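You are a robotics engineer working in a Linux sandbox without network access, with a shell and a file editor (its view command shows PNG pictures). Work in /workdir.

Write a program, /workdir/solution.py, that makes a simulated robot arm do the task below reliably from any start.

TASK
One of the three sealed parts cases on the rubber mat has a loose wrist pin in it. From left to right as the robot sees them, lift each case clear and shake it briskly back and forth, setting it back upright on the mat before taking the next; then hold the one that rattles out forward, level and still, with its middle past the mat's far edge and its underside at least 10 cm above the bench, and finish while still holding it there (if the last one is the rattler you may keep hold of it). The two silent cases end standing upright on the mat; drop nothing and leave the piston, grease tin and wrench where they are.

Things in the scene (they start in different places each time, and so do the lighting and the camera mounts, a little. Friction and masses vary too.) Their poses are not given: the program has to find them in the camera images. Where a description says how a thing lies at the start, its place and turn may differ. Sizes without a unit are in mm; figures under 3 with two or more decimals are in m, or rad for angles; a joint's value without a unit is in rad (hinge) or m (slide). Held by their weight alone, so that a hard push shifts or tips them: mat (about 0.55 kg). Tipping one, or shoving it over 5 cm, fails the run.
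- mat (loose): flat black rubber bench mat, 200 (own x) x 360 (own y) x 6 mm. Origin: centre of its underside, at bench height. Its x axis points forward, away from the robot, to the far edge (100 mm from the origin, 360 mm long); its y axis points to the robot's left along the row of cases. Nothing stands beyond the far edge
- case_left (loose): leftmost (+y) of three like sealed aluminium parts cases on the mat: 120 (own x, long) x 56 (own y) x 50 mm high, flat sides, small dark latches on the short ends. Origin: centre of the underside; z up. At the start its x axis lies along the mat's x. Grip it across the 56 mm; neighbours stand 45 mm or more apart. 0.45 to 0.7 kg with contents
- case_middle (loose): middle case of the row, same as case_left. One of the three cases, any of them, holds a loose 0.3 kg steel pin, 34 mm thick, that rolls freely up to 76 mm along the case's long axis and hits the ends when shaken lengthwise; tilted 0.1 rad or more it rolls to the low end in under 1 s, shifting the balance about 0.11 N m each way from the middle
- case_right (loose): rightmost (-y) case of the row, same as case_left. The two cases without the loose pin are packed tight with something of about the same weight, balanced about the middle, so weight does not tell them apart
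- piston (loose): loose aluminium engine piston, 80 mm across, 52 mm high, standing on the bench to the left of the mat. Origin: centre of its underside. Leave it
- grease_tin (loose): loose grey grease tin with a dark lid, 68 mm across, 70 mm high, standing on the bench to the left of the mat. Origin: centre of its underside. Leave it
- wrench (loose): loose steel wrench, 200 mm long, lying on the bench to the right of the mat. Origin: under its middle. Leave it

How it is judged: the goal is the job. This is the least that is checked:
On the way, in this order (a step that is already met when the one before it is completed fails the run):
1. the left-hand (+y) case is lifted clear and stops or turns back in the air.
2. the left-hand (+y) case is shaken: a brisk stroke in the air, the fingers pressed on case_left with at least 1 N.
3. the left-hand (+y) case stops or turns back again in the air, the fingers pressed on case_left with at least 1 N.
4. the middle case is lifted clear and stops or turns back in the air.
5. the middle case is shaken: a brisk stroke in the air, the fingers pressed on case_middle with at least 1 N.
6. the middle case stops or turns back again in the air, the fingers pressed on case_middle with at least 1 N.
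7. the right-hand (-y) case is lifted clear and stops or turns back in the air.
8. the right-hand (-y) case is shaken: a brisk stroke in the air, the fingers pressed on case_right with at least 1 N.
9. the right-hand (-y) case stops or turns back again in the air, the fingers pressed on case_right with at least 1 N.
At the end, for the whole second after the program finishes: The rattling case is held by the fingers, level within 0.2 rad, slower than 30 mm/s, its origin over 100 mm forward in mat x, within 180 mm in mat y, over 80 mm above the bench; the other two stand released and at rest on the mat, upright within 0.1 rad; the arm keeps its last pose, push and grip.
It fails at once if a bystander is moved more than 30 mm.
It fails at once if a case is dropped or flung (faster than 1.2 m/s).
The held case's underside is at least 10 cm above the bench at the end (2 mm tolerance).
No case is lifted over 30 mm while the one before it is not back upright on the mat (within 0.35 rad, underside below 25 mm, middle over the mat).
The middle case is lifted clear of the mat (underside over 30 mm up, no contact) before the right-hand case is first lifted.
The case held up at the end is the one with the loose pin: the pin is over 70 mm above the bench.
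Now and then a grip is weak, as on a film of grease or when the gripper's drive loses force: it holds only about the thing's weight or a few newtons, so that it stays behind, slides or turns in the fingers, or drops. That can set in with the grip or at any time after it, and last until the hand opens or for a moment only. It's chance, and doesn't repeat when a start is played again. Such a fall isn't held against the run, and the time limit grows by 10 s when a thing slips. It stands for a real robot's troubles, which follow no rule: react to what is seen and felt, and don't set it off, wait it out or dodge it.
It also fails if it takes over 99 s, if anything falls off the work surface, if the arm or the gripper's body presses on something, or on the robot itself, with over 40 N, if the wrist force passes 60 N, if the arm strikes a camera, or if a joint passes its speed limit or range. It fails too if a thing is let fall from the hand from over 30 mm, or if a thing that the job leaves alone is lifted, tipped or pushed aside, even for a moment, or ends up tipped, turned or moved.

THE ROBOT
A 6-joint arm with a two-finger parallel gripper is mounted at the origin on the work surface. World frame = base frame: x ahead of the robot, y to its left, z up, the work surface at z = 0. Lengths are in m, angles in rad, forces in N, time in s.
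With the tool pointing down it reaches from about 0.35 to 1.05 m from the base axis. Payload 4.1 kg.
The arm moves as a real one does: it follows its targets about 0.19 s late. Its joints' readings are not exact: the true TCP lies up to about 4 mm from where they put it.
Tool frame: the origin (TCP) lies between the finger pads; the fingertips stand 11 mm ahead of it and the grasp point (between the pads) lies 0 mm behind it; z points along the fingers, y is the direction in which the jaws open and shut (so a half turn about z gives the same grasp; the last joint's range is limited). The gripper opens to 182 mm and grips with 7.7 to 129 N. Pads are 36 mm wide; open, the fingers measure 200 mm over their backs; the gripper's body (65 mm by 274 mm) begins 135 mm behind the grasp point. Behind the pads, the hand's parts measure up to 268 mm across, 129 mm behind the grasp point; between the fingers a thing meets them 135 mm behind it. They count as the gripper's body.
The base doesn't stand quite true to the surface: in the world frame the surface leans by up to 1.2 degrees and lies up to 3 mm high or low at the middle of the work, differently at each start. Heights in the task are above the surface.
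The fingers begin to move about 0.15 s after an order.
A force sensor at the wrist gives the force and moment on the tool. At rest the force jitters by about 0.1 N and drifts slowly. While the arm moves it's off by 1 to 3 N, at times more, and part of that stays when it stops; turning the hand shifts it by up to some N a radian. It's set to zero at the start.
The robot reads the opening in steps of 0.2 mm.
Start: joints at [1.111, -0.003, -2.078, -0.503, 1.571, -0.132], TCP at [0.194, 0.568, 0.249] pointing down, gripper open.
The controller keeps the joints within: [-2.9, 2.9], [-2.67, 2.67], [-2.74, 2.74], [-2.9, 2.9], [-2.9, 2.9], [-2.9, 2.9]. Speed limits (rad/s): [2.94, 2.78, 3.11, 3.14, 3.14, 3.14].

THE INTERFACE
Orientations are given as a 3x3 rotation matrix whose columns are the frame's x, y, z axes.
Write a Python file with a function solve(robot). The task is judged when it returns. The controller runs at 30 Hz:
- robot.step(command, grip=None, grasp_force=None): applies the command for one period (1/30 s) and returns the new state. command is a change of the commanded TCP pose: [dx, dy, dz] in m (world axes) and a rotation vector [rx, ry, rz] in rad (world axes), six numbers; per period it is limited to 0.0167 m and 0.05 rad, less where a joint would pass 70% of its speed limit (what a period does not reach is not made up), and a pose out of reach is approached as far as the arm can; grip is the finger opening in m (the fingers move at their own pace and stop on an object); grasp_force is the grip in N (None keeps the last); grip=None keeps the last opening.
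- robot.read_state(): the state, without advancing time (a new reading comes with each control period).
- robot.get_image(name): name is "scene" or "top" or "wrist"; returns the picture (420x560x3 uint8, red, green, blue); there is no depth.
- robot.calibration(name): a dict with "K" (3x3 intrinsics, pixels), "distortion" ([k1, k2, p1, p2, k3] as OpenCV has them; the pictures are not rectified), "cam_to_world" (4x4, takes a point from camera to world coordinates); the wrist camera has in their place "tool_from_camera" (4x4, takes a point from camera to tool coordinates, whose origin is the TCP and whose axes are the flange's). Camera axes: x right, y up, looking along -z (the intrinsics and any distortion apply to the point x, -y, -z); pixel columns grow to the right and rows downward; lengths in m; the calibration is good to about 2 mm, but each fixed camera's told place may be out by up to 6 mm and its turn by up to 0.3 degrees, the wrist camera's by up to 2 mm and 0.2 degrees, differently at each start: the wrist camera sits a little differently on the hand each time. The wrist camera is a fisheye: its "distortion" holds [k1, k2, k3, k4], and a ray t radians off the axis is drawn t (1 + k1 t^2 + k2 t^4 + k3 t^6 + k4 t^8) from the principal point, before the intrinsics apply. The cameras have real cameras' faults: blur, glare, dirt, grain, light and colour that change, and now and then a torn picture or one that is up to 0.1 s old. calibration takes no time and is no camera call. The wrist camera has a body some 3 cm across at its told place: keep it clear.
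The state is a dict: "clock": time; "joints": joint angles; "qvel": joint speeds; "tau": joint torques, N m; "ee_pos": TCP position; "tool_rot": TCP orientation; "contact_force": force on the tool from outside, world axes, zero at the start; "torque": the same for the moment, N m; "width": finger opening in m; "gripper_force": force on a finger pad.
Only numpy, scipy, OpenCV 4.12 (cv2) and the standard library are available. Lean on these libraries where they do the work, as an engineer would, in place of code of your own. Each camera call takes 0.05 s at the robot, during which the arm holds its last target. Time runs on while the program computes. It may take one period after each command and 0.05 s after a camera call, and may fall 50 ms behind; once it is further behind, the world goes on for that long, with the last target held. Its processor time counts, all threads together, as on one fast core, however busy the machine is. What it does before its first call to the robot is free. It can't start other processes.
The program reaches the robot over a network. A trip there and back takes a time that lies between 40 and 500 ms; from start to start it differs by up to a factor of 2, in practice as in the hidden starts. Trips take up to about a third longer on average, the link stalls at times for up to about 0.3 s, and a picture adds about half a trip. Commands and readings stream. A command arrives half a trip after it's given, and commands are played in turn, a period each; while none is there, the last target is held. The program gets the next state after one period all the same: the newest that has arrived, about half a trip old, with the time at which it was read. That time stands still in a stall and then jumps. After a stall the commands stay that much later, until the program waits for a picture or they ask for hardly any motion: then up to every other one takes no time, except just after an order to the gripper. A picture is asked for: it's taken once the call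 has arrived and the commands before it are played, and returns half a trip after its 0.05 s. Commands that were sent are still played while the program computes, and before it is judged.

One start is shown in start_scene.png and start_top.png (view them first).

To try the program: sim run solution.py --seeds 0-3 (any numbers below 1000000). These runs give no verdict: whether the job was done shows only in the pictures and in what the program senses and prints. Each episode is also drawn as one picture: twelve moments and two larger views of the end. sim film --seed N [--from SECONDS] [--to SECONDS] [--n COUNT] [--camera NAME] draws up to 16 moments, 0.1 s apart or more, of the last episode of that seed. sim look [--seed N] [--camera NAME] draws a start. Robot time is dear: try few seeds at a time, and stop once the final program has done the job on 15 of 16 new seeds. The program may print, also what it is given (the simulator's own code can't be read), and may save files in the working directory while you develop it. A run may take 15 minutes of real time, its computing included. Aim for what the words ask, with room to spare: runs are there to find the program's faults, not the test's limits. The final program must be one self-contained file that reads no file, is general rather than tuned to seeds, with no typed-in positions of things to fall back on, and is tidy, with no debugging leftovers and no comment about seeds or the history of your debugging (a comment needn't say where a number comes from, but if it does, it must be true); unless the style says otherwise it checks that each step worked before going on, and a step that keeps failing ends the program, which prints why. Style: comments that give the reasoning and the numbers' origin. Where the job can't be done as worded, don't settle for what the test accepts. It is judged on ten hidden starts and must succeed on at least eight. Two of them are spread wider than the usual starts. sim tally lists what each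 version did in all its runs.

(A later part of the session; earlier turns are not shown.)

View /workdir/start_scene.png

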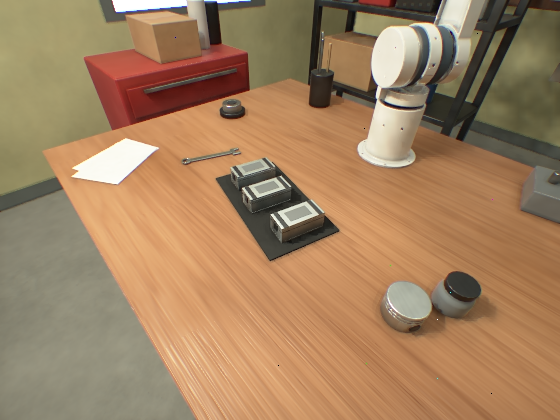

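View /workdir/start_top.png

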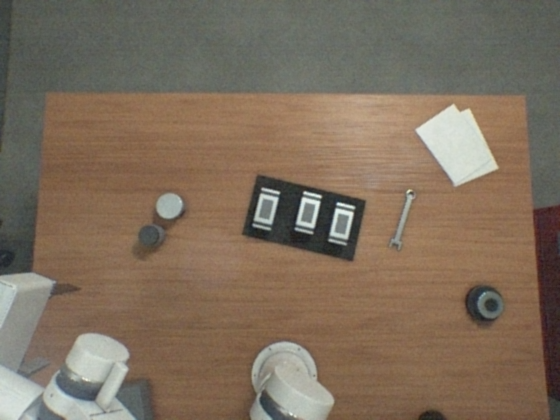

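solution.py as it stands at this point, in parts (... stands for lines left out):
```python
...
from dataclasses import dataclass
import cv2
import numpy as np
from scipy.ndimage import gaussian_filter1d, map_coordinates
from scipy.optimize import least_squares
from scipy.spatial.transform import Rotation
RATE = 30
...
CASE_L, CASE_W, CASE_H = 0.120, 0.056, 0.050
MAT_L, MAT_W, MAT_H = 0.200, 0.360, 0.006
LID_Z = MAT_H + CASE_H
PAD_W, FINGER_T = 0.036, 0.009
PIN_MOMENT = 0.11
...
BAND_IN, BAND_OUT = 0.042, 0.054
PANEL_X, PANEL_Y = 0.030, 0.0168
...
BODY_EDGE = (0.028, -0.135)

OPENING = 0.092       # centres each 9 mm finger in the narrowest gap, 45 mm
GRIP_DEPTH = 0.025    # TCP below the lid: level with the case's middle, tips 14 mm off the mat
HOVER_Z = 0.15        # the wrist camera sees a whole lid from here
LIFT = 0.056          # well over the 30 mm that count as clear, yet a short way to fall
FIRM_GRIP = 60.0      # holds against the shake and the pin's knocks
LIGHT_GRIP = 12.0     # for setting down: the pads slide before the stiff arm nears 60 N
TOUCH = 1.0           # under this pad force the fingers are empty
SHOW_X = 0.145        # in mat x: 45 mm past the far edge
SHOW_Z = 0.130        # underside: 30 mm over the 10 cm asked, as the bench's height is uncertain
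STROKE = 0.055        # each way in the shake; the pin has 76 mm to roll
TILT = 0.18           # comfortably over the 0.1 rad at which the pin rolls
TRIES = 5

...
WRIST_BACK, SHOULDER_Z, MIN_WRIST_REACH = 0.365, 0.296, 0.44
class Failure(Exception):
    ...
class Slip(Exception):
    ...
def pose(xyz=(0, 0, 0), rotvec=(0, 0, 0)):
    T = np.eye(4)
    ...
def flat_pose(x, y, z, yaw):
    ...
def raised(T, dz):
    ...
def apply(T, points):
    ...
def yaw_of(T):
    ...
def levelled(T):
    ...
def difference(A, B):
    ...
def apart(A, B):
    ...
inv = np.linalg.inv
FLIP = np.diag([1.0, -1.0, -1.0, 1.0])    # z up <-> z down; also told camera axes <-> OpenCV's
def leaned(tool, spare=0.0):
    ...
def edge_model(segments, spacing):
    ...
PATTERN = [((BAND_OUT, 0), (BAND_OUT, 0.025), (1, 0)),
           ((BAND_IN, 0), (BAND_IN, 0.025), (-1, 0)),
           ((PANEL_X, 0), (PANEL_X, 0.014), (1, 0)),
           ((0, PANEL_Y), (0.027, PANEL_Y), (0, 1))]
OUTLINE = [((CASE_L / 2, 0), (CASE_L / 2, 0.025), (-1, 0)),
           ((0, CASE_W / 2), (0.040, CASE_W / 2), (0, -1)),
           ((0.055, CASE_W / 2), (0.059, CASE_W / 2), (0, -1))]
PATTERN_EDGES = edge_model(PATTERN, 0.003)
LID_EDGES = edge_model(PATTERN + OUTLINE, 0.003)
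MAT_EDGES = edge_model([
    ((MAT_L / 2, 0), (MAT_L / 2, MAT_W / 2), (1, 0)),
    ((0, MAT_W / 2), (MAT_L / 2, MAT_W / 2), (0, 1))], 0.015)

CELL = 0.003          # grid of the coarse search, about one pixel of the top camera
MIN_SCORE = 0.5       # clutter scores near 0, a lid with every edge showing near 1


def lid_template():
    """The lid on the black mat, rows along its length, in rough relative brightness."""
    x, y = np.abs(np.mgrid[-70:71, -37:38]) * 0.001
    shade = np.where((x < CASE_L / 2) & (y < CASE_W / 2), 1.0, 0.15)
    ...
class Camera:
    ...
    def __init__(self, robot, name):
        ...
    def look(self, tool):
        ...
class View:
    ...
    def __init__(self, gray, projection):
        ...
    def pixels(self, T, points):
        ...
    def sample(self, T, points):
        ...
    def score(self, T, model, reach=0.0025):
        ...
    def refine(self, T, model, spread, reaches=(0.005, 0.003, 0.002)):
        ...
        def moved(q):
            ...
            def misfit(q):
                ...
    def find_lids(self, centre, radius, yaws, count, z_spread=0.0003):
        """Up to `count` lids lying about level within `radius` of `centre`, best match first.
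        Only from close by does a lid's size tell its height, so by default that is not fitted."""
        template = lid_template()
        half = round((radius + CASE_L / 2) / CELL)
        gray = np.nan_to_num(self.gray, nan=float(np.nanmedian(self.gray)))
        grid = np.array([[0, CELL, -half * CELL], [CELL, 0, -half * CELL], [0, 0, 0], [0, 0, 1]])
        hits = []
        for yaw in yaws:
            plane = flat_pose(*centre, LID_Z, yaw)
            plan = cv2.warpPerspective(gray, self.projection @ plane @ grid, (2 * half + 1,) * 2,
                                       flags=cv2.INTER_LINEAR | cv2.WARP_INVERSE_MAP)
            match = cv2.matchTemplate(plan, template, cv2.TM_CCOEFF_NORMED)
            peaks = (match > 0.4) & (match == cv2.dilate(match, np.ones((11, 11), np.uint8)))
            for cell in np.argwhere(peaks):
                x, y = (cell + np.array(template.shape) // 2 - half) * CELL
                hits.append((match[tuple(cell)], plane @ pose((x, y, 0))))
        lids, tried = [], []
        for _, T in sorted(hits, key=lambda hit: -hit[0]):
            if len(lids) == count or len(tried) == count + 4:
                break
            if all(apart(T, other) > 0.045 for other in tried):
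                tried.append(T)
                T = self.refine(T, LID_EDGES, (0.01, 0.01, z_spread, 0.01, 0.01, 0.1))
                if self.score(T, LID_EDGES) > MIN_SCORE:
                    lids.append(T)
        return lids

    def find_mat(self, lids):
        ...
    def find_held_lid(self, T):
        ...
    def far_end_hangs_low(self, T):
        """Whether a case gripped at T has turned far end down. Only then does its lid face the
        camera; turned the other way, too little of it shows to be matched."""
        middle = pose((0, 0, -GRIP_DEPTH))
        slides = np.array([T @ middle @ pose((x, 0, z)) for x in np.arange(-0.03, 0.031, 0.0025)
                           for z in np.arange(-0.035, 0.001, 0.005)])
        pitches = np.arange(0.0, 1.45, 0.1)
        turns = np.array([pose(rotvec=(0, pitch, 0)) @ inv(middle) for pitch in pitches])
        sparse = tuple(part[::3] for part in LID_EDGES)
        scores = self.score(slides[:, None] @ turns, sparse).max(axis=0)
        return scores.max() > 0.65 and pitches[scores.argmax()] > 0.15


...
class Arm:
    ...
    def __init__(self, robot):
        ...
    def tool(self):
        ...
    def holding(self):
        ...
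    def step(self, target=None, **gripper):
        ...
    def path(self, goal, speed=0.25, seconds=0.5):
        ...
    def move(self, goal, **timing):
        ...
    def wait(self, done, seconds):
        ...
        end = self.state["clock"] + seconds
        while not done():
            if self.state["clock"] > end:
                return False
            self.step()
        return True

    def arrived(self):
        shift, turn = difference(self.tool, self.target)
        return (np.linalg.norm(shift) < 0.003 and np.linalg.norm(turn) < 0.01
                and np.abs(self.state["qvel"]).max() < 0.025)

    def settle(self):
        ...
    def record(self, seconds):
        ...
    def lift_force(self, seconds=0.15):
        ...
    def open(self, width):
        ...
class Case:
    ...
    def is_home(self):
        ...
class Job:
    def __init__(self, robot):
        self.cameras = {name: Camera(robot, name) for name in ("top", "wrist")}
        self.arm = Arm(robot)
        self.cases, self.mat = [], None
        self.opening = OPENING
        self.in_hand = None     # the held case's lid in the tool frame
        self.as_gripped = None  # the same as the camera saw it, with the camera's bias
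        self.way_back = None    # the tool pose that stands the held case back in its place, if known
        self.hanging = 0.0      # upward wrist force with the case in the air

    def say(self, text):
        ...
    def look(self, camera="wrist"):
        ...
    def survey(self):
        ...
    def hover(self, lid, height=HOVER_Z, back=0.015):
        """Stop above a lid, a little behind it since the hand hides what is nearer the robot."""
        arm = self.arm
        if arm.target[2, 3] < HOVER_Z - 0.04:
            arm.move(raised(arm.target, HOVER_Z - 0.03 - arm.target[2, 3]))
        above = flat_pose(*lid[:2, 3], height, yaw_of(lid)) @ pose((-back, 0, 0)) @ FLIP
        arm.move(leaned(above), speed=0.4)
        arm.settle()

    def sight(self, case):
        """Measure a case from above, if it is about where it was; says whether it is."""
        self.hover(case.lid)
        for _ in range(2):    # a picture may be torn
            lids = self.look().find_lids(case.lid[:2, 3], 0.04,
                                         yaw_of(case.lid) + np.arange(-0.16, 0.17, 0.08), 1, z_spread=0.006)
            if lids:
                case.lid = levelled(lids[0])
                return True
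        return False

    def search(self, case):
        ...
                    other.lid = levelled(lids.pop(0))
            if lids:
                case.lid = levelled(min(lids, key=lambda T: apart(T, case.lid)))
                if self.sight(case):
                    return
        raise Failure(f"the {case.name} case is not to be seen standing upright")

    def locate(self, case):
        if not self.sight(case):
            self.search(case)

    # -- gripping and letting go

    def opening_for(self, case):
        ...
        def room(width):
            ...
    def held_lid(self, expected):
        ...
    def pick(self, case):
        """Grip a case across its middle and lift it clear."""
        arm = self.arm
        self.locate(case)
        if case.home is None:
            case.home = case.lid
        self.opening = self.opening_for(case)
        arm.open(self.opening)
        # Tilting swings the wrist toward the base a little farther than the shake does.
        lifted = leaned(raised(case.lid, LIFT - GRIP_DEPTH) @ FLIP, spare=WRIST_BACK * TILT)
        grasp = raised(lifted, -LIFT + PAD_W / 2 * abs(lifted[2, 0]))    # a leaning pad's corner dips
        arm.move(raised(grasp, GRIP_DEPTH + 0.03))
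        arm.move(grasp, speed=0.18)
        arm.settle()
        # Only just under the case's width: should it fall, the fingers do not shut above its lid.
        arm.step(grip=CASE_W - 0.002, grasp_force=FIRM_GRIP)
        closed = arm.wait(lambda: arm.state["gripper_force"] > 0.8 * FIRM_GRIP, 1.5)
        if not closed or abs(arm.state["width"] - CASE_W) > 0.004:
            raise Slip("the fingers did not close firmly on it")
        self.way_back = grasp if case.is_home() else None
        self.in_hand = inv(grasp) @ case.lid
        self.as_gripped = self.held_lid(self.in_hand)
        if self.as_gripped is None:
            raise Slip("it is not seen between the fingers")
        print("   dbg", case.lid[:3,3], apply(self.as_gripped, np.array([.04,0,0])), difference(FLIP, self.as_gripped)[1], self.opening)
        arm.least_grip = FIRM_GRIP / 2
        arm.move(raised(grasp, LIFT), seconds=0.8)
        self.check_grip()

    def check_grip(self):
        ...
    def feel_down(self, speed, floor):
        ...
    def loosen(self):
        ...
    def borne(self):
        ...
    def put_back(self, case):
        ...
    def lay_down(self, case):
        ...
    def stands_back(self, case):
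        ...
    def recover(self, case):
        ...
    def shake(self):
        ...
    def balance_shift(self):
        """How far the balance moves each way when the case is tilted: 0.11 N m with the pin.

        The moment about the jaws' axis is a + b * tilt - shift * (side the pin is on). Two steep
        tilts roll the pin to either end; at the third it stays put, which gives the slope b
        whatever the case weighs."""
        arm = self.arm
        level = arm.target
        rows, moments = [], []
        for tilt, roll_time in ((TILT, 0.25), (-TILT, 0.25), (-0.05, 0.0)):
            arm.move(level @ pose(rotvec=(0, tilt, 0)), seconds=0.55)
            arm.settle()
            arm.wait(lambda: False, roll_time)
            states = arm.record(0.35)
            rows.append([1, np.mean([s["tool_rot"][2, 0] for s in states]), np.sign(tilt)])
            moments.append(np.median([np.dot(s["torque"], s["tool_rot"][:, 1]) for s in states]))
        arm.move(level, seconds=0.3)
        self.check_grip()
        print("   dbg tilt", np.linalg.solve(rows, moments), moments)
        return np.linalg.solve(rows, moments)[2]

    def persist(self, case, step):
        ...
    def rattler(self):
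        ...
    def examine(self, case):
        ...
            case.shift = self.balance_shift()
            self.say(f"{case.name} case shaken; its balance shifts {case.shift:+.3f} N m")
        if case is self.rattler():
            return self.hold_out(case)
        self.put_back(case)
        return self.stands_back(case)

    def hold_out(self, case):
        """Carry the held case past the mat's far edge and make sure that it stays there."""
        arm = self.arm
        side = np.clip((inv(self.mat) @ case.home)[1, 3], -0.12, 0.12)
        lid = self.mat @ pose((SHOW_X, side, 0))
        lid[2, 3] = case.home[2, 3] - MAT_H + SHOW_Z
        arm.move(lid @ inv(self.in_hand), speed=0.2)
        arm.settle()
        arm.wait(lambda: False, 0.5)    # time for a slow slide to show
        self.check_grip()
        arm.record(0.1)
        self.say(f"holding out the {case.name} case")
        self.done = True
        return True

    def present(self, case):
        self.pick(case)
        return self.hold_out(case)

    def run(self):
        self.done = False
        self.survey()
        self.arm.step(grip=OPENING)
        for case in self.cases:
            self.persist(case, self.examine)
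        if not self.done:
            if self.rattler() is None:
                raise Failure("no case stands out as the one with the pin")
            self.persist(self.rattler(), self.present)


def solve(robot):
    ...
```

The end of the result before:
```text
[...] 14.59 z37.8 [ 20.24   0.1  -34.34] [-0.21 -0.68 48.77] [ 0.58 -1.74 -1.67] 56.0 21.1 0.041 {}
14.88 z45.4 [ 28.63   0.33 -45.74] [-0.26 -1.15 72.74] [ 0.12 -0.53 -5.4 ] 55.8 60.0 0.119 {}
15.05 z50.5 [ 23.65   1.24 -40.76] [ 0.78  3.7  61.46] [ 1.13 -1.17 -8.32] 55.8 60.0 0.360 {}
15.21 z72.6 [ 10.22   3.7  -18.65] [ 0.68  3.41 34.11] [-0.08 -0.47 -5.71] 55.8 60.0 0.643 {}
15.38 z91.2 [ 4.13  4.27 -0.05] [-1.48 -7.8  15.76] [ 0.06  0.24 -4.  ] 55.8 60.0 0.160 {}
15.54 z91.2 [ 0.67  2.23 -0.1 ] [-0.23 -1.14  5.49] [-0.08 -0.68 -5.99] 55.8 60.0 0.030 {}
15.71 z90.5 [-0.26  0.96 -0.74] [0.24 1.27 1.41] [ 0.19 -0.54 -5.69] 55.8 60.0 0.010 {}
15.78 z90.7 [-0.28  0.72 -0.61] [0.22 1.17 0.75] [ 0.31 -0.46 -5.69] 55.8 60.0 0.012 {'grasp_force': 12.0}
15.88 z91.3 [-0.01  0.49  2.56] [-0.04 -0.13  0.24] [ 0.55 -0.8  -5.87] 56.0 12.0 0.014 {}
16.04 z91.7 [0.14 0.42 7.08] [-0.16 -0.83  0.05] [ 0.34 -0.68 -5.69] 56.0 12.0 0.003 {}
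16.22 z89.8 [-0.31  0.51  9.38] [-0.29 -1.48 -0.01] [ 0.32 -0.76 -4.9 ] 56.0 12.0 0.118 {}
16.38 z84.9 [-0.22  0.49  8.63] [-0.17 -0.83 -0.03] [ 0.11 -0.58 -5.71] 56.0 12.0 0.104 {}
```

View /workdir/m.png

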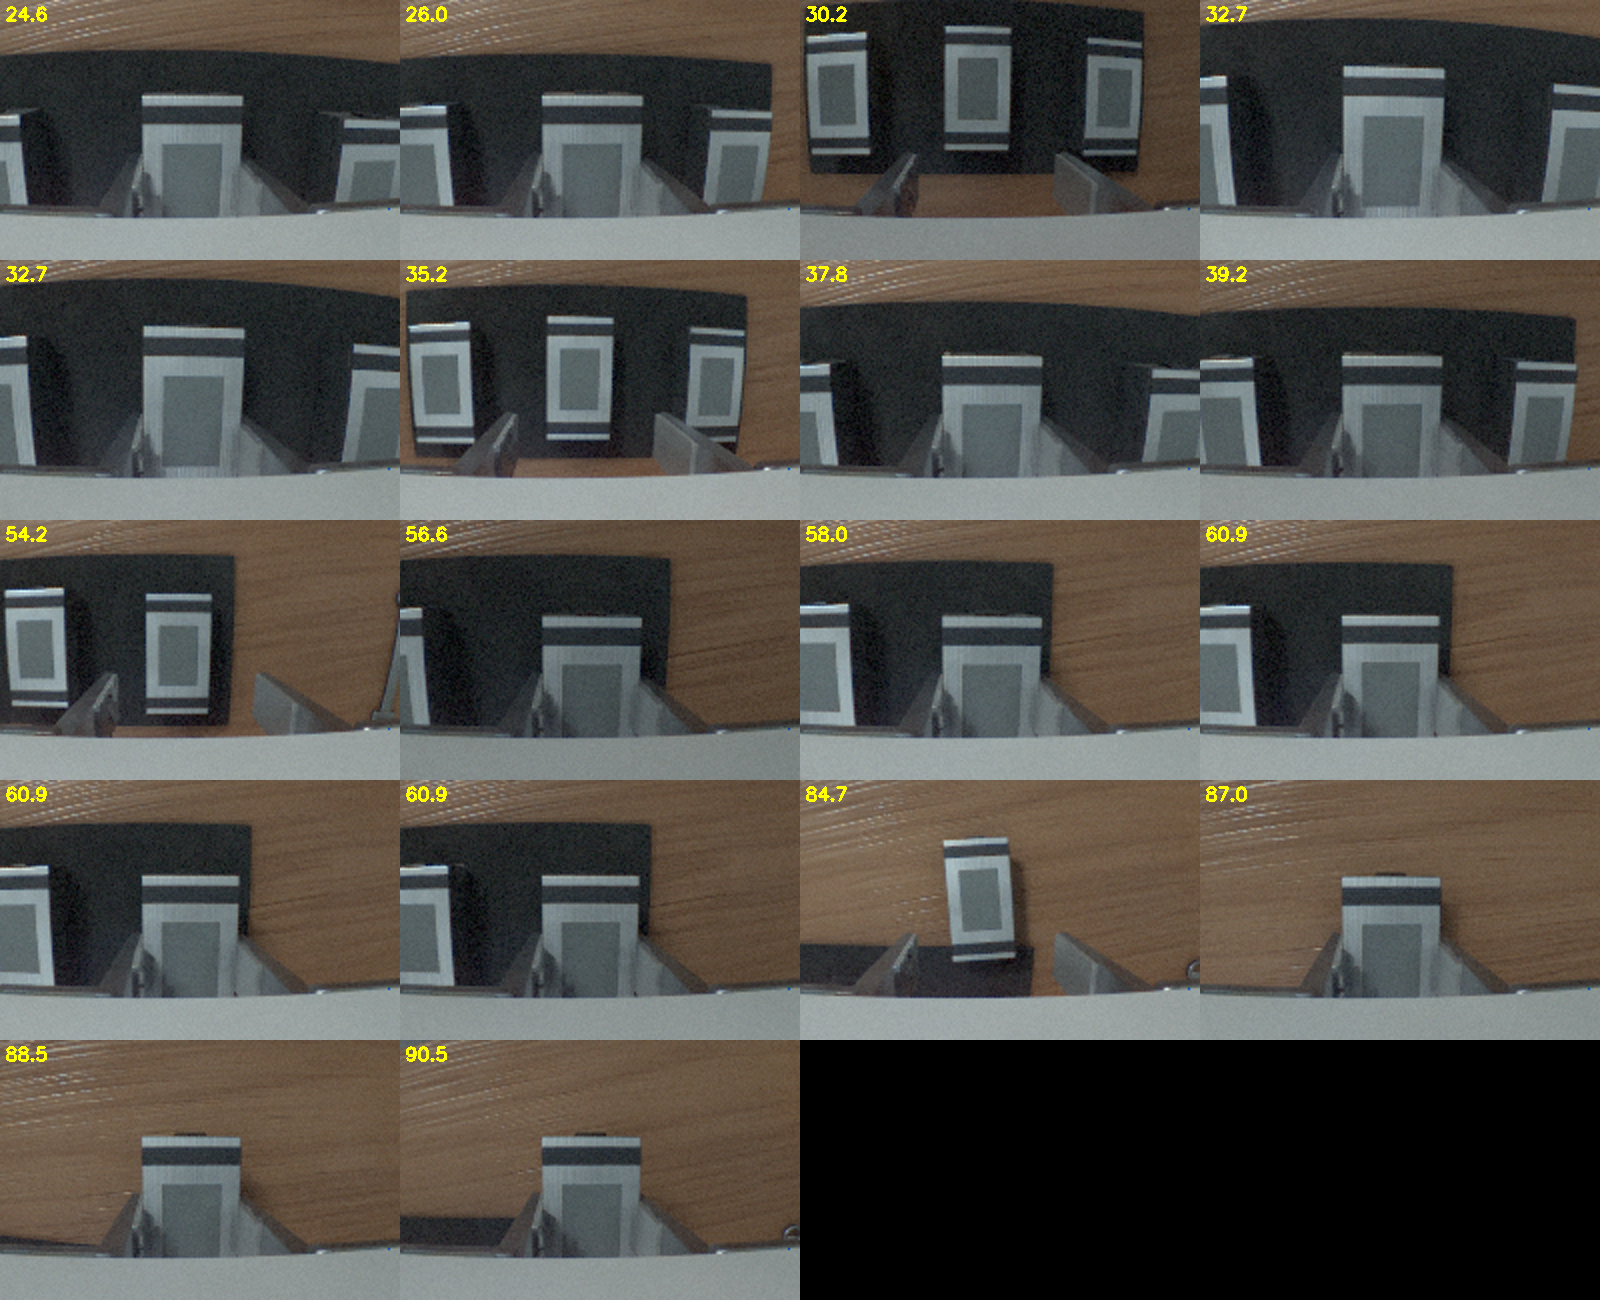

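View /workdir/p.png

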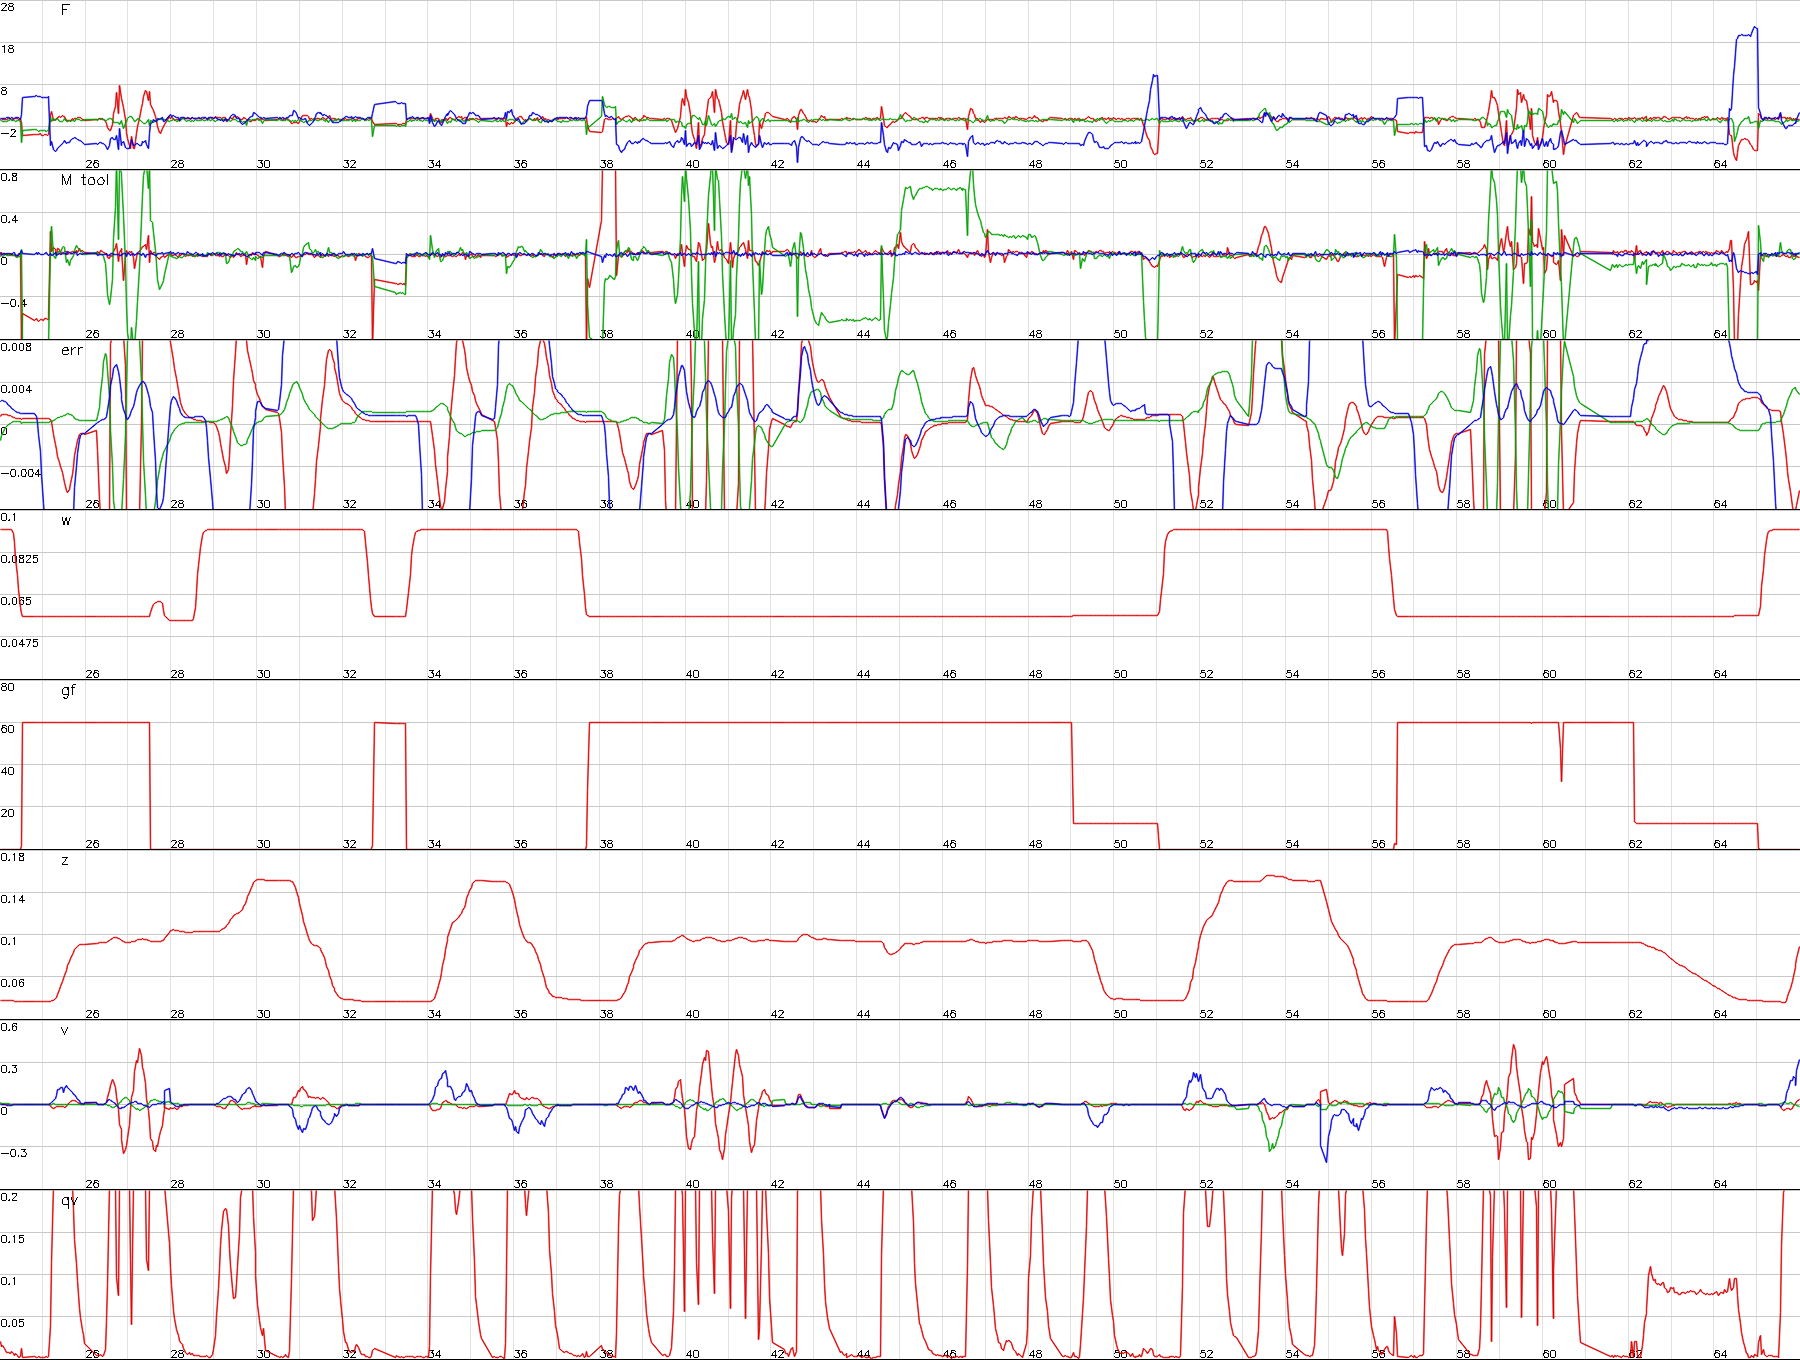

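```bash
cd /workdir; python3 - <<'E'
import re
s=open('solution.py').read()
s=re.sub(r'\n *print\("   dbg.*','',s)
def rep(a,b):
    global s
    assert s.count(a)==1,(s.count(a),a); s=s.replace(a,b)
def between(a,b,new):
    global s
    i=s.index(a); j=s.index(b,i); s=s[:i]+new+s[j:]
rep("MIN_SCORE = 0.5       # clutter scores near 0, a lid with every edge showing near 1",
"""# Edge scores: clutter gets about 0, a lid in full view over 0.9 and one between the fingers about 0.8.
FAIR_SCORE, GOOD_SCORE = 0.5, 0.7""")
rep("                if self.score(T, LID_EDGES) > MIN_SCORE:","                if self.score(T, LID_EDGES) > GOOD_SCORE:")
rep("scores.max() > 0.65","scores.max() > (FAIR_SCORE + GOOD_SCORE) / 2")
s=s.replace("MIN_SCORE","FAIR_SCORE")
between("    def sight(","    def locate(",'''    def identify(self, case, lids):
        """Take as the case's lid the nearest of `lids` that is not another case's, if any."""
        for other in self.cases:
            if other is not case:
                lids = [T for T in lids if apart(T, other.lid) > 0.04]
        if lids:
            case.lid = levelled(min(lids, key=lambda T: apart(T, case.lid)))
        return bool(lids)

    def sight(self, case):
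        """Measure a case from right above, if it is about where it was; says whether it is."""
        for _ in range(3):    # a picture may be torn, or the case too far to one side
            expected = case.lid
            self.hover(expected)
            yaws = yaw_of(expected) + np.arange(-0.24, 0.25, 0.08)
            lids = self.look().find_lids(expected[:2, 3], 0.08, yaws, 3, z_spread=0.006)
            # Neighbours' centres are over 100 mm away.
            if self.identify(case, [T for T in lids if apart(T, expected) < 0.08]):
                if apart(case.lid, expected) < 0.04:
                    return True
        return False

    def search(self, case):
        """Look from higher up for a case that has strayed, however it is turned."""
        yaws = yaw_of(self.mat) + np.arange(-np.pi / 2, np.pi / 2, 0.08)
        self.hover(flat_pose(*case.lid[:3, 3], yaw_of(self.mat)), height=0.26, back=0.06)
        for camera in ("wrist", "top", "wrist"):
            lids = self.look(camera).find_lids(case.lid[:2, 3], 0.25, yaws, 3)
            if self.identify(case, lids) and self.sight(case):
                return
        raise Failure(f"the {case.name} case is not to be seen standing upright")

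''')
rep("        arm.move(leaned(above), speed=0.4)\n        arm.settle()","        if np.abs(leaned(above) - arm.target).max() > 1e-6:\n            arm.move(leaned(above), speed=0.4)\n        arm.settle()")
rep("TOUCH = 1.0 ","WEAK_GRIP = 48.0      # a sound firm grip reads within 1 N of its order\nTOUCH = 1.0 ")
rep("> 0.8 * FIRM_GRIP, 1.5)","> WEAK_GRIP, 1.5)")
rep('''        arm.least_grip = FIRM_GRIP / 2
''','''        arm.step()
        if arm.state["gripper_force"] < WEAK_GRIP:
            raise Slip("the grip is too weak to lift it")
        arm.least_grip = WEAK_GRIP
''')
between("    def hold_out(","        arm.settle()\n        arm.wait(lambda: False, 0.5)",'''    def hold_out(self, case):
        """Carry the held case past the mat's far edge and make sure that it stays there."""
        arm = self.arm

        def tool_at(side):
            lid = self.mat @ pose((SHOW_X, side, 0))
            lid[2, 3] = case.home[2, 3] - MAT_H + SHOW_Z
            return lid @ inv(self.in_hand)

        # Straight out along its own lane, unless that would end too near the scene camera.
        side = np.clip((inv(self.mat) @ case.home)[1, 3], -SHOW_Y, SHOW_Y)
        sides = sorted([side, *np.linspace(-SHOW_Y, SHOW_Y, 9)], key=lambda y: abs(y - side))
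        clear = max(sides, key=lambda y: min(apart(tool_at(y), self.scene_camera), CAMERA_ROOM))
        if clear != side:
            arm.move(raised(arm.target, SHOW_Z - LIFT))    # well over the neighbours first
        arm.move(tool_at(clear), speed=0.2)
''')
rep("SHOW_Z =","SHOW_Y = 0.13         # in mat y: 50 mm inside the mat's ends\nCAMERA_ROOM = 0.22    # the hand reaches 137 mm to each side\nSHOW_Z =")
rep("        self.arm = Arm(robot)\n","        self.scene_camera = np.array(robot.calibration(\"scene\")[\"cam_to_world\"])\n        self.arm = Arm(robot)\n")
rep("        self.done = False\n","")
rep("        self.opening = OPENING\n","        self.done = False\n        self.opening = OPENING\n")
rep('''        if not self.done:
''','''        for case in sorted(self.cases, key=lambda case: -case.shift):
            if self.rattler() is None:    # the tilts left doubt: repeat them, likeliest first
                case.shift = None
                self.persist(case, self.examine)
        if not self.done:
''')
s=s.replace("arm.wait(lambda: False, ","arm.pause(")
rep("    def arrived(self):",'''    def pause(self, seconds):
        self.wait(lambda: False, seconds)

    def arrived(self):''')
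rep("        arm.record(0.1)\n","        arm.pause(0.1)    # fresh readings of the grip after the last picture\n")
open('solution.py','w').write(s)
E
cat > off5.py <<'E'
import pickle,glob,time,numpy as np,solution as S
class R:
    def calibration(s,n): return d['cal'][n]
    def get_image(s,n): return s.im
sc=[];hs=[];ts=[];top=[]
for f in sorted(glob.glob('data/r_*')):
  d=pickle.load(open(f,'rb')); r=R(); C={n:S.Camera(r,n) for n in('wrist','top')}
  for n,im,s in d['img']:
    r.im=im; T=np.eye(4);T[:3,:3]=s['tool_rot'];T[:3,3]=s['ee_pos']; v=C[n].look(T)
    if n=='top':
        L=v.find_lids((.6,0),.45,np.arange(-.96,1,.08),3); m=v.find_mat(L); top.append([round(v.score(l,S.LID_EDGES),2) for l in L]+[round(v.score(m,S.MAT_EDGES,.005),2)])
    elif s['width']>.07:
        t=time.process_time(); e=T@S.pose((.015,0,0)); L=v.find_lids(e[:2,3],.08,S.yaw_of(T)+np.arange(-.24,.25,.08),3,.006); ts.append(time.process_time()-t)
        L=[l for l in L if S.apart(l,e)<.08]
        if len(L)!=1 or S.apart(L[0],e)>.02: print(f,s['clock'],[(round(S.apart(l,e),3),round(v.score(l,S.LID_EDGES),2)) for l in L])
        sc+=[v.score(l,S.LID_EDGES) for l in L]
  g=np.array([l[2]['gripper_force'] for l in d['log']]); print(f,np.unique(g[(g>13)&(g<59)].round()))
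print(np.sort(sc)[:6],max(ts),np.array(top).min(0))
E
python3 off5.py; sed -n '/^class Arm/,$p' solution.py
```

```text
data/r_13404226.pkl []
data/r_13431498.pkl [18. 30.]
data/r_13443494.pkl [18. 30.]
data/r_13631079.pkl [18.]
data/r_13658048.pkl [18.]
data/r_13658602.pkl [18.]
data/r_13676048.pkl [18.]
data/r_13682522.pkl [18. 19.]
data/r_13710639.pkl [18.]
data/r_13869119.pkl [20. 39. 43. 45. 46. 48. 49. 51. 53. 56. 57. 59.]
data/r_14020144.pkl [27. 28. 29. 32. 34. 48.]
data/r_14105918.pkl [15. 21. 25. 36. 43. 44.]
data/r_14176678.pkl 30.2 [(np.float64(0.047), np.float64(1.0))]
data/r_14176678.pkl [28. 32. 48.]
[0.95835979 0.95950039 0.96282871 0.97052618 0.97606285 0.98022593] 0.04392233999999995 [0.89 0.91 0.89 1.  ]
class Arm:
    """Streams smooth moves. Readings come late, so waits go by what they say and by their clock."""

    def __init__(self, robot):
        self.robot = robot
        self.state = robot.read_state()
        self.target = self.tool
        self.least_grip = 0.0    # a pad force under this, while a case is carried, is a slip

    @property
    def tool(self):
        T = np.eye(4)
        T[:3, :3], T[:3, 3] = self.state["tool_rot"], self.state["ee_pos"]
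        return T

    @property
    def holding(self):
        return self.state["gripper_force"] > TOUCH

    def step(self, target=None, **gripper):
        target = self.target if target is None else target
        self.state = self.robot.step(np.r_[difference(self.target, target)], **gripper)
        self.target = target
        if self.least_grip and self.state["gripper_force"] < self.least_grip:
            raise Slip(f"the grip fell to {self.state['gripper_force']:.0f} N")

    def path(self, goal, speed=0.25, seconds=0.5):
        """Poses along a straight minimum-jerk move, whose peak speed is 1.875 times its mean."""
        start = self.target
        shift, turn = difference(start, goal)
        seconds = max(seconds, 1.875 * np.linalg.norm(shift) / speed, 1.875 * np.linalg.norm(turn) / 1.0)
        for t in np.linspace(0, 1, int(np.ceil(seconds * RATE)) + 1)[1:]:
            u = t ** 3 * (10 - 15 * t + 6 * t * t)
            T = pose(rotvec=u * turn) @ start
            T[:3, 3] = start[:3, 3] + u * shift
            yield T

    def move(self, goal, **timing):
        for T in self.path(goal, **timing):
            self.step(T)

    def wait(self, done, seconds):
        """Hold until done() or for `seconds` of the robot's time; says which."""
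        end = self.state["clock"] + seconds
        while not done():
            if self.state["clock"] > end:
                return False
            self.step()
        return True

    def pause(self, seconds):
        self.wait(lambda: False, seconds)

    def arrived(self):
        shift, turn = difference(self.tool, self.target)
        return (np.linalg.norm(shift) < 0.003 and np.linalg.norm(turn) < 0.01
                and np.abs(self.state["qvel"]).max() < 0.025)

    def settle(self):
        """Wait for the arm, in free air, to come to rest at its target."""
        if self.wait(self.arrived, 1.5):
            return
        # Motion cut off at a joint's speed limit is not made up by the controller.
        goal, self.target = self.target, self.tool
        self.move(goal, speed=0.05)
        if not self.wait(self.arrived, 1.5):
            raise Failure("the arm does not reach its target")

    def record(self, seconds):
        """The readings of the next `seconds`, at least five distinct ones."""
        end, states = self.state["clock"] + seconds, {}
        while self.state["clock"] < end or len(states) < 5:
            self.step()
            states[self.state["clock"]] = self.state
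        return list(states.values())

    def lift_force(self, seconds=0.15):
        return np.median([state["contact_force"][2] for state in self.record(seconds)])

    def open(self, width):
        self.least_grip = 0.0
        self.step(grip=width)
        if not self.wait(lambda: abs(self.state["width"] - width) < 0.003, 3.0):
            raise Failure("the fingers do not open")


# ---------------------------------------------------------------- the job

@dataclass
class Case:
    name: str
    lid: np.ndarray             # where it was last seen standing
    home: np.ndarray = None     # its place on the mat, as first seen from close by
    shaken: bool = False
    shift: float = None         # how far its balance moves when tilted, N m

    def is_home(self):
        """A lid at its old height over its old place belongs to a case upright on the mat."""
        shift, turn = difference(self.home, self.lid)
        return apart(self.home, self.lid) < 0.015 and abs(shift[2]) < 0.008 and abs(turn[2]) < 0.15


class Job:
    def __init__(self, robot):
        self.cameras = {name: Camera(robot, name) for name in ("top", "wrist")}
        self.scene_camera = np.array(robot.calibration("scene")["cam_to_world"])
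        self.arm = Arm(robot)
        self.cases, self.mat = [], None
        self.done = False
        self.opening = OPENING
        self.in_hand = None     # the held case's lid in the tool frame
        self.as_gripped = None  # the same as the camera saw it, with the camera's bias
        self.way_back = None    # the tool pose that stands the held case back in its place, if known
        self.hanging = 0.0      # upward wrist force with the case in the air

    def say(self, text):
        print(f"{self.arm.state['clock']:5.1f} s  {text}")

    def look(self, camera="wrist"):
        return self.cameras[camera].look(self.arm.tool)

    # -- finding things

    def survey(self):
        """Find the row of cases and the mat, searching the arm's reach ahead of the base."""
        for camera in ("top",) * 3 + ("wrist",) * 3:
            if camera == "wrist":
                self.hover(flat_pose(0.45, 0, 0, 0), height=0.3)
            view = self.look(camera)
            lids = view.find_lids((0.6, 0.0), 0.45, np.arange(-0.96, 1.0, 0.08), 3)
            if len(lids) == 3 and np.ptp([yaw_of(T) for T in lids]) < 0.2:
                self.mat = view.find_mat(lids)
                if self.mat is not None:
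                    lids.sort(key=lambda T: -(inv(self.mat) @ T)[1, 3])
                    self.cases = [Case(name, flat_pose(*T[:2, 3], LID_Z, yaw_of(T)))
                                  for name, T in zip(("left", "middle", "right"), lids)]
                    return
        raise Failure("the three cases and the mat are not to be seen")

    def hover(self, lid, height=HOVER_Z, back=0.015):
        """Stop above a lid, a little behind it since the hand hides what is nearer the robot."""
        arm = self.arm
        if arm.target[2, 3] < HOVER_Z - 0.04:
            arm.move(raised(arm.target, HOVER_Z - 0.03 - arm.target[2, 3]))
        above = flat_pose(*lid[:2, 3], height, yaw_of(lid)) @ pose((-back, 0, 0)) @ FLIP
        if np.abs(leaned(above) - arm.target).max() > 1e-6:
            arm.move(leaned(above), speed=0.4)
        arm.settle()

    def identify(self, case, lids):
        """Take as the case's lid the nearest of `lids` that is not another case's, if any."""
        for other in self.cases:
            if other is not case:
                lids = [T for T in lids if apart(T, other.lid) > 0.04]
        if lids:
            case.lid = levelled(min(lids, key=lambda T: apart(T, case.lid)))
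        return bool(lids)

    def sight(self, case):
        """Measure a case from right above, if it is about where it was; says whether it is."""
        for _ in range(3):    # a picture may be torn, or the case too far to one side
            expected = case.lid
            self.hover(expected)
            yaws = yaw_of(expected) + np.arange(-0.24, 0.25, 0.08)
            lids = self.look().find_lids(expected[:2, 3], 0.08, yaws, 3, z_spread=0.006)
            # Neighbours' centres are over 100 mm away.
            if self.identify(case, [T for T in lids if apart(T, expected) < 0.08]):
                if apart(case.lid, expected) < 0.04:
                    return True
        return False

    def search(self, case):
        """Look from higher up for a case that has strayed, however it is turned."""
        yaws = yaw_of(self.mat) + np.arange(-np.pi / 2, np.pi / 2, 0.08)
        self.hover(flat_pose(*case.lid[:3, 3], yaw_of(self.mat)), height=0.26, back=0.06)
        for camera in ("wrist", "top", "wrist"):
            lids = self.look(camera).find_lids(case.lid[:2, 3], 0.25, yaws, 3)
            if self.identify(case, lids) and self.sight(case):
                return
        raise Failure(f"the {case.name} case is not to be seen standing upright")

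    def locate(self, case):
        if not self.sight(case):
            self.search(case)

    # -- gripping and letting go

    def opening_for(self, case):
        """The opening that keeps the fingers farthest from both the case and its neighbours."""
        def room(width):
            outline = np.array([(x, side * (width / 2 + y), 0) for side in (1, -1) for y in (0, FINGER_T)
                                for x in np.linspace(-PAD_W / 2, PAD_W / 2, 7)])
            gaps = [(width - CASE_W) / 2]
            for other in self.cases:
                if other is not case:
                    outside = np.abs(apply(inv(other.lid) @ case.lid, outline)[:, :2]) - (CASE_L / 2, CASE_W / 2)
                    gaps.append(outside.max(axis=1).min())
            return min(gaps)

        width = max(np.arange(CASE_W + 0.006, OPENING + 0.001, 0.002), key=room)
        if room(width) < 0.003:
            raise Failure(f"there is no room for the fingers beside the {case.name} case")
        return width

    def held_lid(self, expected):
        """The held case's lid in the tool frame, or None."""
        for _ in range(2):    # a picture may be torn
            tool = self.arm.tool
            lid = self.look().find_held_lid(tool @ expected)
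            if lid is not None:
                return inv(tool) @ lid
        return None

    def pick(self, case):
        """Grip a case across its middle and lift it clear."""
        arm = self.arm
        self.locate(case)
        if case.home is None:
            case.home = case.lid
        self.opening = self.opening_for(case)
        arm.open(self.opening)
        # Tilting swings the wrist toward the base a little farther than the shake does.
        lifted = leaned(raised(case.lid, LIFT - GRIP_DEPTH) @ FLIP, spare=WRIST_BACK * TILT)
        grasp = raised(lifted, -LIFT + PAD_W / 2 * abs(lifted[2, 0]))    # a leaning pad's corner dips
        arm.move(raised(grasp, GRIP_DEPTH + 0.03))
        arm.move(grasp, speed=0.18)
        arm.settle()
        # Only just under the case's width: should it fall, the fingers do not shut above its lid.
        arm.step(grip=CASE_W - 0.002, grasp_force=FIRM_GRIP)
        closed = arm.wait(lambda: arm.state["gripper_force"] > WEAK_GRIP, 1.5)
        if not closed or abs(arm.state["width"] - CASE_W) > 0.004:
            raise Slip("the fingers did not close firmly on it")
        self.way_back = grasp if case.is_home() else None
        self.in_hand = inv(grasp) @ case.lid
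        self.as_gripped = self.held_lid(self.in_hand)
        if self.as_gripped is None:
            raise Slip("it is not seen between the fingers")
        arm.step()
        if arm.state["gripper_force"] < WEAK_GRIP:
            raise Slip("the grip is too weak to lift it")
        arm.least_grip = WEAK_GRIP
        arm.move(raised(grasp, LIFT), seconds=0.8)
        self.check_grip()

    def check_grip(self):
        """Once at rest, the case must hang in the fingers just as it was gripped."""
        self.arm.settle()
        for _ in range(2):    # one odd picture is not a slip
            seen = self.held_lid(self.as_gripped)
            if seen is None:
                raise Slip("it is not seen between the fingers")
            # The far end is seen best: it repeats to 0.5 mm lengthwise and to 2 mm in depth.
            # The slope repeats only to 0.08 rad, but a turn on the pads also moves the lid lengthwise.
            far_end = pose((BAND_IN, 0, 0))
            shift, turn = difference(self.as_gripped @ far_end, seen @ far_end)
            if abs(shift[0]) < 0.0025 and abs(shift[2]) < 0.005 and np.linalg.norm(turn) < 0.2:
                return
        raise Slip(f"it moved {1000 * np.linalg.norm(shift):.0f} mm and "
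                   f"{np.linalg.norm(turn):.2f} rad in the fingers")

    def feel_down(self, speed, floor):
        """Creep down until the mat bears the case or the TCP reaches the height `floor`."""
        arm = self.arm
        while not self.borne() and arm.target[2, 3] > floor:
            arm.step(raised(arm.target, -speed / RATE))

    def loosen(self):
        """Get ready to touch down: note the hanging weight and lighten the grip."""
        self.hanging = self.arm.lift_force()
        self.arm.least_grip = TOUCH
        self.arm.step(grasp_force=LIGHT_GRIP)

    def borne(self):
        return self.arm.state["contact_force"][2] > self.hanging + 3.0    # cases weigh 4.4 N or more

    def put_back(self, case):
        """Stand the held case in its place. Retracing the lift is exact; for a case fetched from
        elsewhere the height comes from two camera measurements, and is felt for from 8 mm up."""
        arm = self.arm
        goal, doubt = self.way_back, 0.0
        if goal is None:
            goal, doubt = case.home @ inv(self.in_hand), 0.008
            arm.move(raised(goal, LIFT))
            self.check_grip()
        self.loosen()
        arm.move(raised(goal, doubt), speed=0.15)
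        arm.wait(lambda: self.borne() or arm.arrived(), 1.5)
        arm.wait(self.borne, 0.3)    # the arm takes its time over the last 2 mm
        # Creeping keeps the overshoot from the delayed readings small.
        self.feel_down(0.008 if doubt else 0.003, goal[2, 3] - 0.006)
        arm.step(raised(arm.target, max(0, arm.tool[2, 3] - arm.target[2, 3] - 0.001)))    # ease off
        case.lid = case.home
        arm.open(self.opening)

    def lay_down(self, case):
        """Set down by touch a case that has sunk or turned in the fingers: onto its low edge, then
        flat along an arc about that edge. The light grip lets it turn and slide on the pads."""
        arm = self.arm
        side = 1 if self.look().far_end_hangs_low(arm.tool @ self.as_gripped) else -1
        flat = leaned(raised(case.home, -GRIP_DEPTH) @ FLIP, spare=0.03)
        arm.least_grip = TOUCH
        arm.move(raised(flat, LIFT), seconds=0.3)
        arm.wait(arm.arrived, 1.5)
        self.loosen()
        self.feel_down(0.025, flat[2, 3])
        touched, flat_height = arm.target, CASE_H - GRIP_DEPTH
        height = touched[2, 3] - flat[2, 3] + flat_height
        radius = max(np.hypot(CASE_L / 2, flat_height), height)
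        start, end = np.arcsin(np.array([height, flat_height]) / radius)
        for angle in np.arange(start, end, -0.02):
            away = -side * radius * (np.cos(angle) - np.cos(start)) * case.home[:3, 0]
            arm.step(pose(away + [0, 0, radius * np.sin(angle) - height]) @ touched)
        arm.wait(arm.arrived, 0.4)

    def stands_back(self, case):
        self.locate(case)
        return case.is_home()

    def recover(self, case):
        """After a slip, leave the hand open and the case standing, ready for a fresh grip."""
        arm = self.arm
        carried, arm.least_grip = arm.least_grip > 0, 0.0
        if carried:
            if not arm.holding:
                arm.move(raised(arm.target, 0.01), seconds=0.2)    # off whatever lies below
            arm.wait(arm.arrived, 1.5)
        if carried and arm.holding:
            try:
                self.lay_down(case)
            except Slip as slip:
                self.say(f"{case.name} case: {slip}")
        case.lid = flat_pose(*arm.target[:2, 3], LID_Z, yaw_of(case.lid))
        arm.open(self.opening)

    # -- testing a case

    def shake(self):
        """Three cycles lengthwise, the way the pin rolls. 55 mm each way in 22 periods a cycle
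        peaks at 0.47 m/s, just under the controller's 0.5 m/s."""
        arm = self.arm
        centre, cycle, ramp = arm.target, 22, 11
        lengthwise = (centre @ self.in_hand)[:3, 0]
        for i in range(1, 3 * cycle + 1):
            swell = np.sin(np.pi / 2 * min(1, i / ramp, (3 * cycle - i) / ramp)) ** 2
            arm.step(pose(STROKE * swell * np.sin(2 * np.pi * i / cycle) * lengthwise) @ centre)
        self.check_grip()

    def balance_shift(self):
        """How far the balance moves each way when the case is tilted: 0.11 N m with the pin.

        The moment about the jaws' axis is a + b * tilt - shift * (side the pin is on). Two steep
        tilts roll the pin to either end; at the third it stays put, which gives the slope b
        whatever the case weighs."""
        arm = self.arm
        level = arm.target
        rows, moments = [], []
        for tilt, roll_time in ((TILT, 0.25), (-TILT, 0.25), (-0.05, 0.0)):
            arm.move(level @ pose(rotvec=(0, tilt, 0)), seconds=0.55)
            arm.settle()
            arm.pause(roll_time)
            states = arm.record(0.35)
            rows.append([1, np.mean([s["tool_rot"][2, 0] for s in states]), np.sign(tilt)])
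            moments.append(np.median([np.dot(s["torque"], s["tool_rot"][:, 1]) for s in states]))
        arm.move(level, seconds=0.3)
        self.check_grip()
        return np.linalg.solve(rows, moments)[2]

    def persist(self, case, step):
        """Run step(case) until it says that it worked, gripping afresh after each slip."""
        for _ in range(TRIES):
            try:
                if step(case):
                    return
            except Slip as slip:
                self.say(f"{case.name} case: {slip}")
                self.recover(case)
        raise Failure(f"the {case.name} case went wrong {TRIES} times")

    def rattler(self):
        """The case with the pin, if all are tested and one stands out."""
        if any(case.shift is None for case in self.cases):
            return None
        second, first = sorted(self.cases, key=lambda case: case.shift)[-2:]
        return first if first.shift - second.shift > 0.4 * PIN_MOMENT else None

    def examine(self, case):
        """Lift, shake, tilt and put back; the last case is held out at once if it is the one."""
        if case.shift is not None and case is not self.rattler() and self.stands_back(case):
            return True
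        self.pick(case)
        if not case.shaken:
            self.shake()
            case.shaken = True
        if case.shift is None:
            case.shift = self.balance_shift()
            self.say(f"{case.name} case shaken; its balance shifts {case.shift:+.3f} N m")
        if case is self.rattler():
            return self.hold_out(case)
        self.put_back(case)
        return self.stands_back(case)

    def hold_out(self, case):
        """Carry the held case past the mat's far edge and make sure that it stays there."""
        arm = self.arm

        def tool_at(side):
            lid = self.mat @ pose((SHOW_X, side, 0))
            lid[2, 3] = case.home[2, 3] - MAT_H + SHOW_Z
            return lid @ inv(self.in_hand)

        # Straight out along its own lane, unless that would end too near the scene camera.
        side = np.clip((inv(self.mat) @ case.home)[1, 3], -SHOW_Y, SHOW_Y)
        sides = sorted([side, *np.linspace(-SHOW_Y, SHOW_Y, 9)], key=lambda y: abs(y - side))
        clear = max(sides, key=lambda y: min(apart(tool_at(y), self.scene_camera), CAMERA_ROOM))
        if clear != side:
            arm.move(raised(arm.target, SHOW_Z - LIFT))    # well over the neighbours first
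        arm.move(tool_at(clear), speed=0.2)
        arm.settle()
        arm.pause(0.5)    # time for a slow slide to show
        self.check_grip()
        arm.pause(0.1)    # fresh readings of the grip after the last picture
        self.say(f"holding out the {case.name} case")
        self.done = True
        return True

    def present(self, case):
        self.pick(case)
        return self.hold_out(case)

    def run(self):
        self.survey()
        self.arm.step(grip=OPENING)
        for case in self.cases:
            self.persist(case, self.examine)
        for case in sorted(self.cases, key=lambda case: -case.shift):
            if self.rattler() is None:    # the tilts left doubt: repeat them, likeliest first
                case.shift = None
                self.persist(case, self.examine)
        if not self.done:
            if self.rattler() is None:
                raise Failure("no case stands out as the one with the pin")
            self.persist(self.rattler(), self.present)


def solve(robot):
    try:
        Job(robot).run()
    except Failure as failure:
        print(f"Giving up: {failure}")
```

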